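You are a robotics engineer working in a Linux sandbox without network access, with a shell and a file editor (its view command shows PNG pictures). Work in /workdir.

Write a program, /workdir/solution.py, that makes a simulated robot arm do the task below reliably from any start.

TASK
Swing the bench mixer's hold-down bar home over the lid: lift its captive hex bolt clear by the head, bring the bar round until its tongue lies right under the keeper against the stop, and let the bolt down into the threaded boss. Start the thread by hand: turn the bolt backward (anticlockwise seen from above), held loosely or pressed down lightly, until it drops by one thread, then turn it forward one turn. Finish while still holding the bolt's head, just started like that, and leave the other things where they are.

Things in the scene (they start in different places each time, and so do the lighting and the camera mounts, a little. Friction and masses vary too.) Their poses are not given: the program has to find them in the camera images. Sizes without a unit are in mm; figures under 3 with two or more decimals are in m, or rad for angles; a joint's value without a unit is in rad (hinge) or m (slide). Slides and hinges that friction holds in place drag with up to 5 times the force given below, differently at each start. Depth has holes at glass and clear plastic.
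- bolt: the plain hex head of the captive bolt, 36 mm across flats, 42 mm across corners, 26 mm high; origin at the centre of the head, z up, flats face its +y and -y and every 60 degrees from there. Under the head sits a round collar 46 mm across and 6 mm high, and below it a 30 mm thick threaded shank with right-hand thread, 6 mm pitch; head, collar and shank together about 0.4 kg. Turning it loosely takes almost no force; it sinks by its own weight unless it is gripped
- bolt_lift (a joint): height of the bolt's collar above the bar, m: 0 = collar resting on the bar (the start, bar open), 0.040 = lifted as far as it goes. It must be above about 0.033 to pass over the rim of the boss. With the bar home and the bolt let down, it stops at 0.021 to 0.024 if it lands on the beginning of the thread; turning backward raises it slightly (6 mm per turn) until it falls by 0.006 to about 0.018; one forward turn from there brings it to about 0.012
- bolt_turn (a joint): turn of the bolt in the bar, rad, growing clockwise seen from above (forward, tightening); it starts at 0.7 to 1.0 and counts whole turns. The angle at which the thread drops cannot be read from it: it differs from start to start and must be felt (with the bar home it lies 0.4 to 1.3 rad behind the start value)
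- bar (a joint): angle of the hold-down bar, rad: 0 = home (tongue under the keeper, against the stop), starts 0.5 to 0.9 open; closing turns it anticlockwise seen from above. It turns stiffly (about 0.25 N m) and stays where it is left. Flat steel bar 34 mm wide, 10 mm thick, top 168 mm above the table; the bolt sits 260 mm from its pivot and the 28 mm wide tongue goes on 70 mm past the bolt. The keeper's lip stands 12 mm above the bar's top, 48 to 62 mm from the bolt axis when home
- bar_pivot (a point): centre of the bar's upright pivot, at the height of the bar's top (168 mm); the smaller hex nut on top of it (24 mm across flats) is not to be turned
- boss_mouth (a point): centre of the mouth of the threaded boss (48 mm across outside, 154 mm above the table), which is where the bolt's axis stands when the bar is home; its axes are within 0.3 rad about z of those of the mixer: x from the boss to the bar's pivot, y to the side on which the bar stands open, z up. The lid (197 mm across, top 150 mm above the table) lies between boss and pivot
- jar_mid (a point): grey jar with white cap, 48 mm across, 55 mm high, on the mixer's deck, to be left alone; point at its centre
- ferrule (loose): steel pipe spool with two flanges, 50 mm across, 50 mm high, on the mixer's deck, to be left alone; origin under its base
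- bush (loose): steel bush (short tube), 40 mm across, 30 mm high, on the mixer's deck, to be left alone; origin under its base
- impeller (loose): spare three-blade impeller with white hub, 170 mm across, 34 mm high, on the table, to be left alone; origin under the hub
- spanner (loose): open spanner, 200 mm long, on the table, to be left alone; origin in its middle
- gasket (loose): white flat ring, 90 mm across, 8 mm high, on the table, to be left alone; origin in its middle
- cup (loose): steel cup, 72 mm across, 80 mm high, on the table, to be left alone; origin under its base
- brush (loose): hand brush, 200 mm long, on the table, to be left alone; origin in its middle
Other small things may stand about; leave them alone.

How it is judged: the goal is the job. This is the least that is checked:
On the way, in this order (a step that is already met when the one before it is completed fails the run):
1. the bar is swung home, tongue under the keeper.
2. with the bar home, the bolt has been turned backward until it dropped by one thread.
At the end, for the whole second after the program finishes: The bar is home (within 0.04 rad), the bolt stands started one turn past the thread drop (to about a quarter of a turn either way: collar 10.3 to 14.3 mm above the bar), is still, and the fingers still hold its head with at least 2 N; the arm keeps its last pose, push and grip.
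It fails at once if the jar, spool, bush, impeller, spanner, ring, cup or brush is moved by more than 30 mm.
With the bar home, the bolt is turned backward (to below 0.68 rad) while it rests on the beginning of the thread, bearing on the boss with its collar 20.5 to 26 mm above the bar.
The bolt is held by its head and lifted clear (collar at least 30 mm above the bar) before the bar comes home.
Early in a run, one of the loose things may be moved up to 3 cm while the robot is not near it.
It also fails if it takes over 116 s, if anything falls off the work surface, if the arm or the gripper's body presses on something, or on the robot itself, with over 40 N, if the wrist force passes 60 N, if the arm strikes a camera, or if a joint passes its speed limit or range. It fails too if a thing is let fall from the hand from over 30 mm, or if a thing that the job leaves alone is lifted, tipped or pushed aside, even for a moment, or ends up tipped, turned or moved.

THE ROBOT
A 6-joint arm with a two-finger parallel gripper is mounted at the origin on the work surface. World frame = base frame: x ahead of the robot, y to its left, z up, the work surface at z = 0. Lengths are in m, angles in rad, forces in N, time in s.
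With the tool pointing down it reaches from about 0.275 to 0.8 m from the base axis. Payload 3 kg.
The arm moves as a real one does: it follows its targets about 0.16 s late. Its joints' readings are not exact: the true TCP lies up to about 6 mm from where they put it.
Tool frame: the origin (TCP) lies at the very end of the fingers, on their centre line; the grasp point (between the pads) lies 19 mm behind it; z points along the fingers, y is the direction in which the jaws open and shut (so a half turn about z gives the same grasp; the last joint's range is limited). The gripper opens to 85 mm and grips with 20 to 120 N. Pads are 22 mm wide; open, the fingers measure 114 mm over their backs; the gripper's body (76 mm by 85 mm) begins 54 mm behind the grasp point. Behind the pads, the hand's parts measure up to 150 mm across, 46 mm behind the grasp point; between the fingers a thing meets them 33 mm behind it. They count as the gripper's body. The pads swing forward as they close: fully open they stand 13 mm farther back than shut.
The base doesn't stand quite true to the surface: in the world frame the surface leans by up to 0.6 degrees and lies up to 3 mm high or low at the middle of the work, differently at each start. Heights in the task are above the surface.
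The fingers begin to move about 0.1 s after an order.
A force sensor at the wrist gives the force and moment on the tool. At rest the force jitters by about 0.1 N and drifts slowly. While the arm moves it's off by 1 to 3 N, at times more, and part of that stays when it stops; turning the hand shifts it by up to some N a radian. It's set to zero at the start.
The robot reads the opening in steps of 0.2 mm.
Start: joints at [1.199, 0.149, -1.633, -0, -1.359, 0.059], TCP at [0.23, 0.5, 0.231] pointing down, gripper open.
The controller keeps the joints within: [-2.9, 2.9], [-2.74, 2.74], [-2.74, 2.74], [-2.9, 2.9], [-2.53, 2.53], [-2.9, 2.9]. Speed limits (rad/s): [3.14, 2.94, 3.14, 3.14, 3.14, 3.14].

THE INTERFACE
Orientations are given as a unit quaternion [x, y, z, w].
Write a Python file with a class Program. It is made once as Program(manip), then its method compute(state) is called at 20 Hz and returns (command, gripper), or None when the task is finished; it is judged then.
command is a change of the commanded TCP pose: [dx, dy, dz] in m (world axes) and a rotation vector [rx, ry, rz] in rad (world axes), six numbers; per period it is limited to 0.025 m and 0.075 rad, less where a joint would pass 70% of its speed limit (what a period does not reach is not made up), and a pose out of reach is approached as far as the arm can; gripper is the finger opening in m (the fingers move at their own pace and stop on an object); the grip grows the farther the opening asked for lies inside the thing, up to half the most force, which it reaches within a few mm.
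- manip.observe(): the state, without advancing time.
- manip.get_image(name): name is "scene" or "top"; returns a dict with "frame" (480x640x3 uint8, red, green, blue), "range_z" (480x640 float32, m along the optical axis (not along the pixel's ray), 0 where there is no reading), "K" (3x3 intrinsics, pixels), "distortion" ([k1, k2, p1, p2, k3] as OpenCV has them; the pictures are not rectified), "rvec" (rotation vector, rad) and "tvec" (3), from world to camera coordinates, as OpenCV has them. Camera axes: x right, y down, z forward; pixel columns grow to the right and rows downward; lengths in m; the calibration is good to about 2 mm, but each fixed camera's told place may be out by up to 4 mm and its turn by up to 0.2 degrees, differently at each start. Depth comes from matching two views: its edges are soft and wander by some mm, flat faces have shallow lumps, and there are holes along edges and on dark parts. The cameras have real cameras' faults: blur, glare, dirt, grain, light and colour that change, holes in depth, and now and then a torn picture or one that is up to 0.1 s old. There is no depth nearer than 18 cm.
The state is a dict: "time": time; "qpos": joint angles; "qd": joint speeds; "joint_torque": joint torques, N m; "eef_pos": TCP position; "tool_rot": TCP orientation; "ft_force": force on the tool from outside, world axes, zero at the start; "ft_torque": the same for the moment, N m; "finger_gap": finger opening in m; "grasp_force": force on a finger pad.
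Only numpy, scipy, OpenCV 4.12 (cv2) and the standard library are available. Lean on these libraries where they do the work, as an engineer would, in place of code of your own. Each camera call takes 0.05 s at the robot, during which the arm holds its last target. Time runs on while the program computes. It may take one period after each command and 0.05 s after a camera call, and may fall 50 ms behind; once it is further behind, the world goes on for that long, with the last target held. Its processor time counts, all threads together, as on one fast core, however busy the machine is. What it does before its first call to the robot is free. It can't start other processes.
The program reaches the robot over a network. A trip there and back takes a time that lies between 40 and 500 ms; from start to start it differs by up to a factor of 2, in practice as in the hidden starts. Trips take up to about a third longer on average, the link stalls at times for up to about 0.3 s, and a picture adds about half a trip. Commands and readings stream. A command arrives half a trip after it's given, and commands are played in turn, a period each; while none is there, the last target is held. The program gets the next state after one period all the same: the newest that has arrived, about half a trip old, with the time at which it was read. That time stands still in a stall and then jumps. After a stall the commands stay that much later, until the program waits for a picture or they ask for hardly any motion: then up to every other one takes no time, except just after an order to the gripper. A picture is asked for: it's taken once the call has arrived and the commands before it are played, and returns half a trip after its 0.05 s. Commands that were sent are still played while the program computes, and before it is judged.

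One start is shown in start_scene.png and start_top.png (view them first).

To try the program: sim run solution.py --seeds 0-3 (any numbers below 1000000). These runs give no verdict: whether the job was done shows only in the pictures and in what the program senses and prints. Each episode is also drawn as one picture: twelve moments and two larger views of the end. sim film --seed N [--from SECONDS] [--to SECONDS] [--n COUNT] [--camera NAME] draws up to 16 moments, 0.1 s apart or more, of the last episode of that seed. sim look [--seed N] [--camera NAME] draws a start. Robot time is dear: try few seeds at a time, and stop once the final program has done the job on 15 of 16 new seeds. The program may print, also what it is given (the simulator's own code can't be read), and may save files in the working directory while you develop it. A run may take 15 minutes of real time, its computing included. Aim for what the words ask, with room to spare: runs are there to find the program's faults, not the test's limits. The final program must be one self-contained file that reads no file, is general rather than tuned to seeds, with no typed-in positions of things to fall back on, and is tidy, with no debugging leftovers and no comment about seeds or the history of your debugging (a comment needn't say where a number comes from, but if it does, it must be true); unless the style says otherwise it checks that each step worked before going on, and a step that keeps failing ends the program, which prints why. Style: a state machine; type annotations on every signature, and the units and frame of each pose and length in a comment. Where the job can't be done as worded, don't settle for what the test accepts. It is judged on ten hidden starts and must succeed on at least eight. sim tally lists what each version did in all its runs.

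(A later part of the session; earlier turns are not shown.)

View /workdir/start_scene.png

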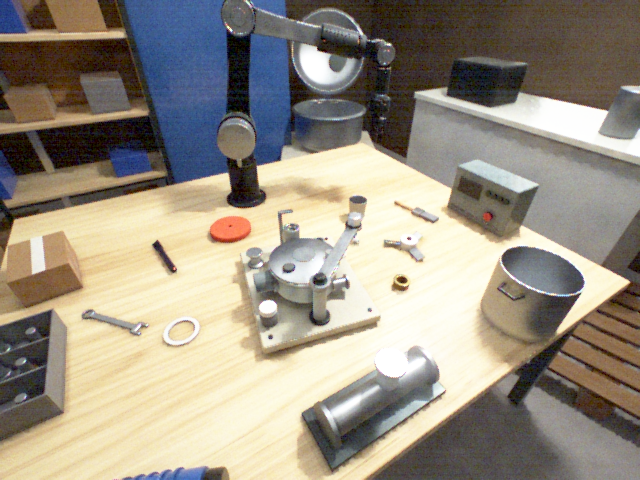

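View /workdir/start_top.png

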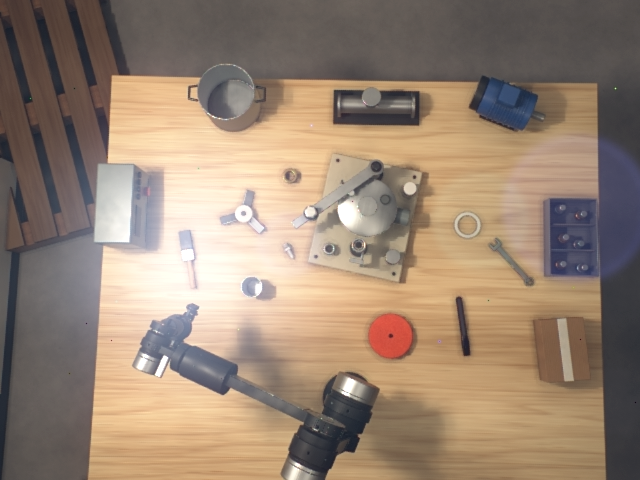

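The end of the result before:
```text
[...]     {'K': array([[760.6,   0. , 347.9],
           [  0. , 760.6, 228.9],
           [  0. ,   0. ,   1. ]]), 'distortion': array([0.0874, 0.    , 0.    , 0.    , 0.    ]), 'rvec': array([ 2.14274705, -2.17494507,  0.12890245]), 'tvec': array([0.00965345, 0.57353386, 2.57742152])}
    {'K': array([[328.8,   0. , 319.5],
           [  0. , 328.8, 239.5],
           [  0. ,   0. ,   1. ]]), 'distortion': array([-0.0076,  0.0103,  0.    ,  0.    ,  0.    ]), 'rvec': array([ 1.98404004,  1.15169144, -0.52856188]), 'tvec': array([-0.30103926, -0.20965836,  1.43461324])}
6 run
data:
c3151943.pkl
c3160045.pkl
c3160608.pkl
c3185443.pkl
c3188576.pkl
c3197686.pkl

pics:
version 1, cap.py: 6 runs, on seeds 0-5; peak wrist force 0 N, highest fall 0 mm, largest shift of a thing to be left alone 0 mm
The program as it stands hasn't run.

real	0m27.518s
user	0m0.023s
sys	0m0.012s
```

```bash
cd /workdir; i=0; for k in 3151943 3197686 3185443 3160045 3188576 3160608; do mv data/c$k.pkl data/s$i.pkl; i=$((i+1)); done
cat > u.py <<'E'
import numpy as np, cv2, pickle
def load(i): return pickle.load(open(f'/workdir/data/s{i}.pkl','rb'))
def cloud(im,z=None):
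    u,v=np.meshgrid(np.arange(640.),np.arange(480.))
    n=cv2.undistortPoints(np.stack([u,v],-1).reshape(-1,1,2),im['K'],im['distortion']).reshape(480,640,2)
    z=im['range_z'] if z is None else z
    P=np.dstack([n*z[...,None],z]); R=cv2.Rodrigues(im['rvec'])[0]
    W=(P-im['tvec'])@R; W[z==0]=np.nan
    return W
def proj(im,P): return cv2.projectPoints(np.asarray(P,float).reshape(-1,3),im['rvec'],im['tvec'],im['K'],im['distortion'])[0].reshape(-1,2)
E
cat > v.py <<'E'
from u import *
for cam in('top','scene'):
  rows=[]
  for i in range(3):
    d=load(i); im=d[cam][0]
    R=cv2.Rodrigues(im['rvec'])[0]; print(-R.T@im['tvec'])
    c=proj(im,[0.55,0.02,0.12])[0].astype(int); s=np.s_[c[1]-80:c[1]+80,c[0]-80:c[0]+80]
    W=cloud(im); z=np.nan_to_num(W[...,2],nan=-1)
    h=cv2.applyColorMap(np.clip(z/0.22*255,0,255).astype(np.uint8),cv2.COLORMAP_TURBO); h[z==-1]=0
    m=np.mean([x['frame'] for x in d[cam]],0).astype(np.uint8)
    rows.append(np.hstack([cv2.resize(x,None,fx=3.5,fy=3.5,interpolation=ii) for x,ii in((im['frame'][s][...,::-1],2),(m[s][...,::-1],2),(h[s],0))]))
  cv2.imwrite(f'v_{cam}.png',np.vstack(rows))
E
python3 v.py; ls pics
```

View /workdir/v_top.png

View /workdir/v_scene.png

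```text
[ 0.26631726 -0.01345017  2.61706137]
[0.27268418 0.01237995 2.63945699]
[0.25585934 0.01052921 2.63907456]
[ 1.22125813 -0.37505237  0.74988016]
[ 1.2289302  -0.39248202  0.70760987]
[ 1.23977672 -0.37143455  0.73516062]
```

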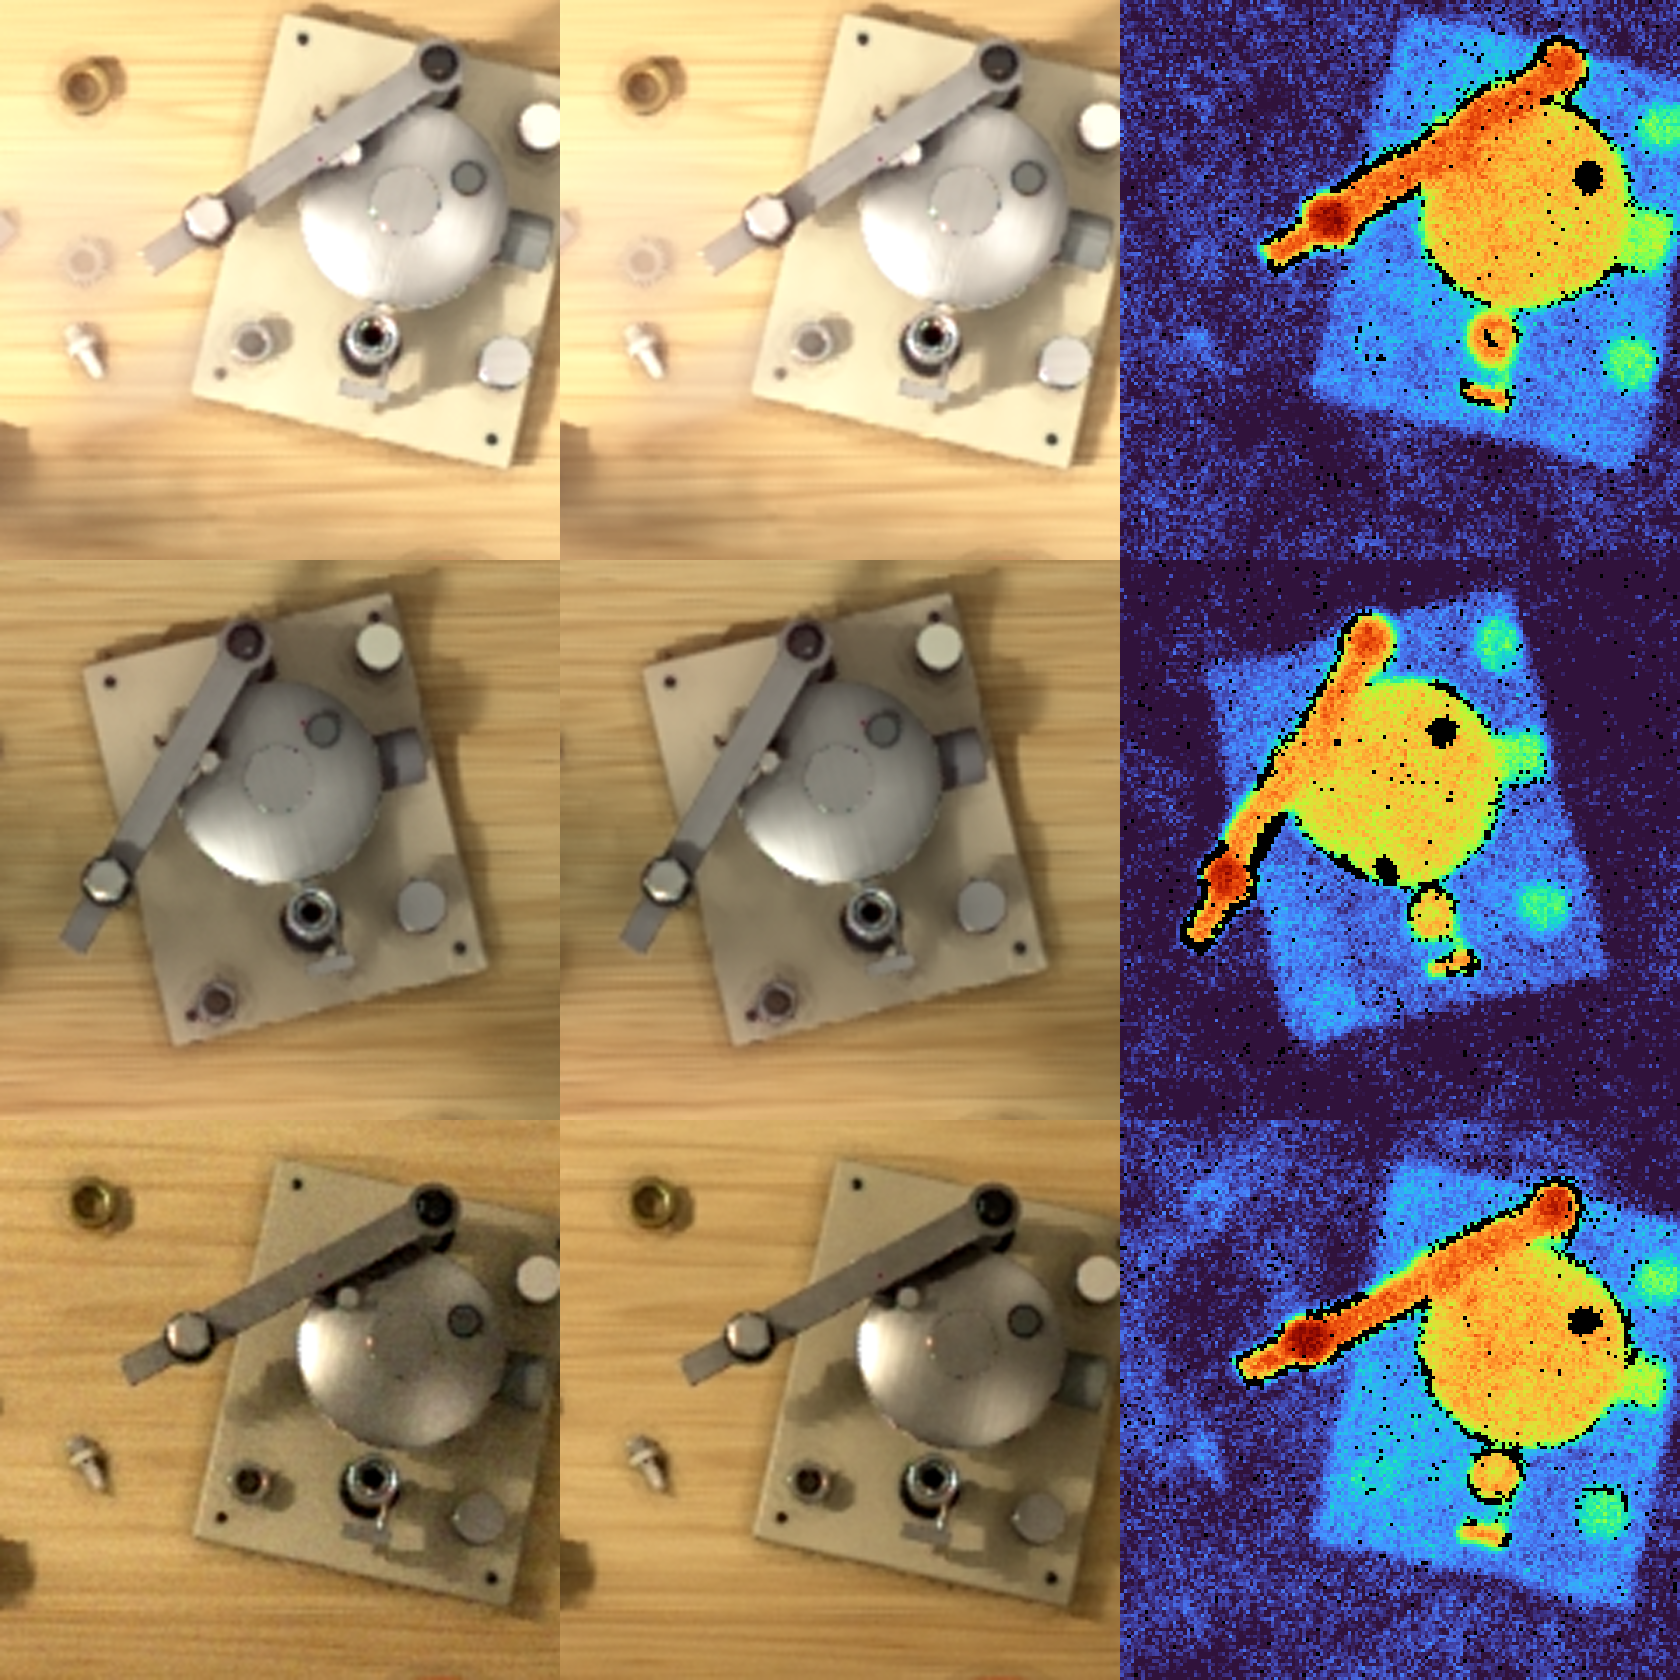

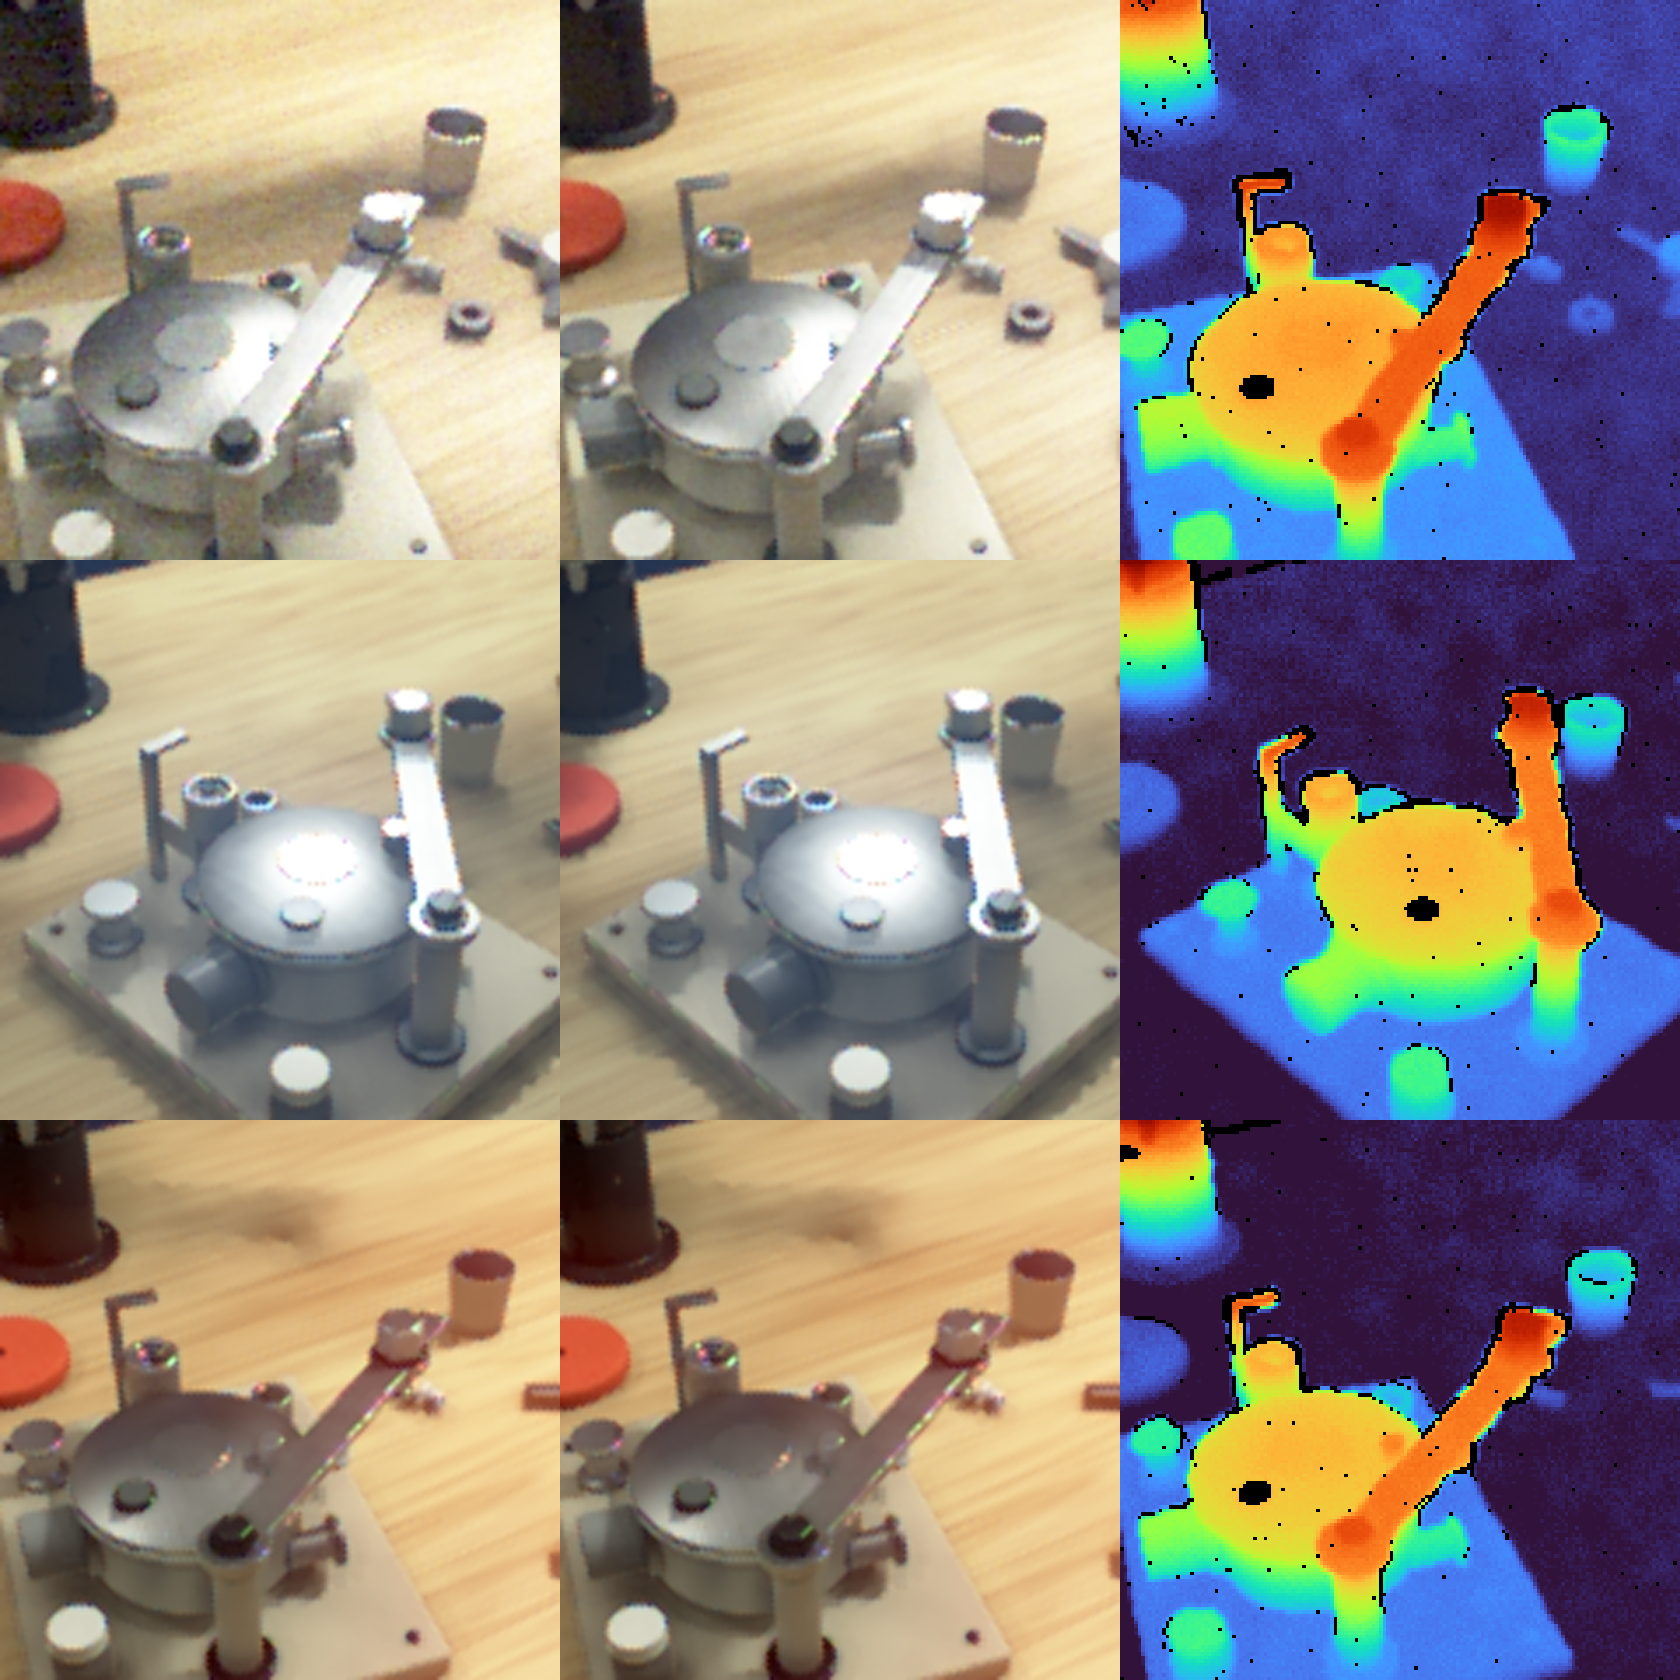

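```bash
cd /workdir; cat > per.py <<'E'
from __future__ import annotations
from dataclasses import dataclass
from typing import Any
import cv2
import numpy as np
from scipy.ndimage import map_coordinates
from scipy.optimize import least_squares

# The mixer, m; heights are above the table.
ARM = 0.260            # pivot to bolt axis, and pivot to boss
TONGUE = 0.070         # reach of the tongue past the bolt
BAR_TOP = 0.168
HEAD_TOP = 0.200       # with the collar resting on the bar
BOSS_TOP = 0.154
LID_RADIUS = 0.0985

def unit(angle):
    return np.stack([np.cos(angle), np.sin(angle)], axis=-1)

@dataclass
class Mixer:
    pivot: np.ndarray
    home: float
    opening: float
    @property
    def bolt(self): return self.pivot + ARM*unit(self.home-self.opening)
    @property
    def boss(self): return self.pivot + ARM*unit(self.home)

def point_cloud(shots):
    shot = shots[0]
    stack = np.sort(np.stack([s["range_z"] for s in shots]), axis=0)
    count = (stack > 0).sum(axis=0)
    rows, cols = np.nonzero(2*count > len(shots))
    first = len(shots) - count[rows, cols]
    n = count[rows, cols]
    depth = 0.5*(stack[first+(n-1)//2, rows, cols] + stack[first+n//2, rows, cols])
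    pixels = np.stack([cols, rows], axis=-1).astype(np.float32)[:, None]
    rays = cv2.undistortPoints(pixels, shot["K"], shot["distortion"])[:, 0]
    rot = cv2.Rodrigues(shot["rvec"])[0]
    eye = -rot.T @ shot["tvec"]
    sight = np.column_stack([rays*depth[:, None], depth]) @ rot
    points = eye + sight
    near = (points[:,0]>0.1)&(np.hypot(points[:,0],points[:,1])<0.95)
    table = near & (np.abs(points[:,2])<0.04)
    scale = np.median(-eye[2]/sight[table,2])
    return eye + scale*sight[near]

CELL=0.004
def search(points):
    origin = np.array([0.0,-1.0]); shape=(250,500)
    idx = ((points[:,:2]-origin)/CELL+0.5).astype(int)
    flat = np.ravel_multi_index(idx.T, shape, mode="clip")
    def density(sel):
        return cv2.GaussianBlur(np.bincount(flat[sel],minlength=shape[0]*shape[1]).reshape(shape).astype(np.float32),(0,0),0.8)
    z=points[:,2]
    seen = density(z<1.0)+1e-2
    lid = density((z>0.12)&(z<0.185))/seen
    tall = density((z>0.12)&(z<0.22))/seen
    bar = density((z>0.155)&(z<0.22))/seen
    low = density(z<0.12)/seen
    def at(grid,xy):
        return map_coordinates(grid, np.moveaxis((xy-origin)/CELL,-1,0), order=1)
    r=np.hypot(*np.mgrid[-32:33,-32:33])*CELL
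    disc=(r<LID_RADIUS).astype(np.float32); ring=((r>LID_RADIUS)&(r<LID_RADIUS+0.025)).astype(np.float32)
    score=cv2.filter2D(lid,-1,disc/disc.sum())+cv2.filter2D(low,-1,ring/ring.sum())
    best=(-1,None)
    for _ in range(3):
        cell=np.unravel_index(score.argmax(),shape); centre=origin+CELL*np.array(cell)
        home,opening=np.meshgrid(np.arange(0,2*np.pi,0.03),np.arange(0.3,1.1,0.02))
        pivot=centre-ARM/2*unit(home); along=unit(home-opening); across=unit(home-opening+np.pi/2)
        on=np.mean([at(bar,pivot+s*along) for s in np.linspace(0,ARM+0.05,12)],axis=0)
        off=np.mean([at(low,pivot+s*along+t*across) for s in (0.23,0.27,0.31) for t in (-0.04,0.04)],axis=0)
        total=(score[cell]+2*on+off+at(tall,pivot+ARM*unit(home)))/6
        k=np.unravel_index(total.argmax(),total.shape)
        if total[k]>best[0]: best=(total[k],Mixer(pivot[k],home[k],opening[k]))
        cv2.circle(score,(int(cell[1]),int(cell[0])),20,0,-1)
    return best

def prism(outline,z,lo,hi):
    v=np.maximum(lo-z,z-hi)
    return np.hypot(np.maximum(outline,0),np.maximum(v,0))+np.minimum(np.maximum(outline,v),0)
def dist(p,P):
    m=Mixer(p[:2],p[2],p[3]); xy=P[:,:2]; z=P[:,2]-p[4]
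    a=m.home-m.opening
    s=(xy-m.pivot)@unit(a); t=np.abs((xy-m.pivot)@unit(a+np.pi/2))
    rad=lambda c: np.linalg.norm(xy-c,axis=1)
    rl=rad((m.pivot+m.boss)/2)
    return np.min([prism(np.maximum(t-0.017,np.abs(s-ARM/2)-ARM/2),z,0.158,0.168),
      prism(np.maximum(t-0.014,np.abs(s-ARM)-TONGUE),z,0.158,0.168),
      prism(rad(m.bolt)-0.0195,z,0.168,0.2),prism(rad(m.bolt)-0.026,z,0.158,0.170),
      prism(rad(m.pivot)-0.027,z,0.158,0.168),prism(rad(m.pivot)-0.013,z,0.168,0.184),prism(rad(m.pivot)-0.018,z,0.03,0.16),
      prism(rad(m.boss)-0.024,z,0.03,0.154),
      prism(rl-LID_RADIUS,z+0.014*(rl/LID_RADIUS)**2,0.1,0.151)],axis=0)
def refine(points,m):
    p=np.r_[m.pivot,m.home,m.opening,0]
    P=points[(points[:,2]>0.125)&(points[:,2]<0.22)]
    P=P[dist(p,P)<0.02]
    r=least_squares(dist,p,args=(P,),loss='soft_l1',f_scale=0.003,x_scale=[1,1,5,5,1],max_nfev=25)
    return Mixer(r.x[:2],r.x[2],r.x[3]),r.x[4],np.median(np.abs(r.fun)),len(P)
E
cat > v2.py <<'E'
from u import *; from per import *; import time
np.set_printoptions(precision=4,suppress=True)
tiles=[];prof=[]
for i in range(6):
    d=load(i); t=time.time()
    C={c:point_cloud(d[c][:3]) for c in('top','scene')}
    sc,m=search(C['top']); print(i,sc,m)
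    row=[]
    for c in C:
        f,dz,res,n=refine(C[c],m); print('  ',c,f.pivot,f.bolt,round(f.home,4),round(f.opening,4),round(f.home-f.opening,4),round(dz,4),round(res,4),n,round(time.time()-t,2))
        im=d[c][0]; fr=np.mean([x['frame'] for x in d[c]],0).astype(np.uint8)[...,::-1]
        ce=proj(im,np.r_[(f.pivot+f.bolt+f.boss)/3,0.16])[0].astype(int)-70
        T=cv2.resize(fr[ce[1]:ce[1]+140,ce[0]:ce[0]+140],None,fx=4,fy=4,interpolation=2)
        for cc,r,z in((f.bolt,.02,.2),(f.pivot,.027,.168),(f.boss,.024,.154),((f.pivot+f.boss)/2,.0985,.137)):
            for q in proj(im,np.c_[cc+r*unit(np.linspace(0,6.28,24)),np.full(24,z+dz)]): cv2.circle(T,tuple(((q-ce+.5)*4).astype(int).tolist()),1,(0,0,255),-1)
        tiles.append(T)
        if c=='scene' and i<3:
            I=np.zeros((400,2000,3),np.uint8);P=C[c]
            for k,cc in enumerate((f.bolt,f.pivot,f.boss,(f.pivot+f.boss)/2)):
                r=np.linalg.norm(P[:,:2]-cc,axis=1); s=(r<.12)&(P[:,2]-dz>.111)&(P[:,2]-dz<.21)
                I[::40]=60;I[:,k*500:k*500+500:40]=60
                I[((.21-P[s,2]+dz)*4000).astype(int),(r[s]*4000).astype(int)+k*500]=255
            prof.append(I)
cv2.imwrite('v.png',np.vstack([np.hstack(tiles[k:k+4]) for k in(0,4,8)])); cv2.imwrite('v2.png',np.vstack(prof))
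E
python3 v2.py
```

View /workdir/v.png

View /workdir/v2.png

```text
0 0.9100799 Mixer(pivot=array([ 0.7513, -0.1371]), home=np.float64(2.82), opening=np.float64(0.6800000000000004))
   top [ 0.7439 -0.1297] [0.6001 0.087 ] 2.8191 0.6624 2.1566 -0.0035 0.0039 3427 0.29
   scene [ 0.7365 -0.1261] [0.5896 0.0884] 2.8893 0.7181 2.1712 0.0008 0.0011 3829 0.36
1 0.88916034 Mixer(pivot=array([0.7437, 0.0523]), home=np.float64(3.33), opening=np.float64(0.7200000000000004))
   top [0.738  0.0475] [0.5157 0.1824] 3.3026 0.7062 2.5964 -0.0047 0.0041 3298 0.28
   scene [0.7401 0.0409] [0.5155 0.1718] 3.3609 0.7468 2.6141 -0.002 0.0011 3418 0.35
2 0.90118796 Mixer(pivot=array([ 0.7325, -0.1334]), home=np.float64(2.85), opening=np.float64(0.8000000000000005))
   top [ 0.7301 -0.1194] [0.6023 0.107 ] 2.8797 0.795 2.0846 -0.0047 0.0041 3340 0.25
   scene [ 0.723 -0.118] [0.5952 0.1084] 2.9246 0.8399 2.0846 -0.0021 0.0014 3628 0.32
3 0.90759975 Mixer(pivot=array([ 0.722 , -0.1108]), home=np.float64(3.12), opening=np.float64(0.7800000000000005))
   top [ 0.7241 -0.1017] [0.5347 0.0764] 3.1394 0.7523 2.387 -0.0026 0.0038 3385 0.23
   scene [ 0.7142 -0.0981] [0.5303 0.0857] 3.1739 0.8174 2.3565 -0.0027 0.0011 3475 0.31
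4 0.8863449 Mixer(pivot=array([ 0.7645, -0.1014]), home=np.float64(2.85), opening=np.float64(0.7200000000000004))
   top [ 0.7563 -0.09  ] [0.6141 0.1277] 2.8657 0.7163 2.1494 -0.003 0.004 3177 0.26
   scene [ 0.7562 -0.0824] [0.6131 0.1346] 2.9246 0.7706 2.154 -0.0006 0.0011 3823 0.32
5 0.903166 Mixer(pivot=array([ 0.7634, -0.034 ]), home=np.float64(2.94), opening=np.float64(0.6200000000000003))
   top [ 0.7587 -0.0287] [0.5745 0.1548] 2.938 0.5801 2.3579 -0.0032 0.004 3231 0.24
   scene [ 0.7586 -0.026 ] [0.573 0.156] 3.0321 0.666 2.3661 -0.0008 0.0012 3429 0.29
```

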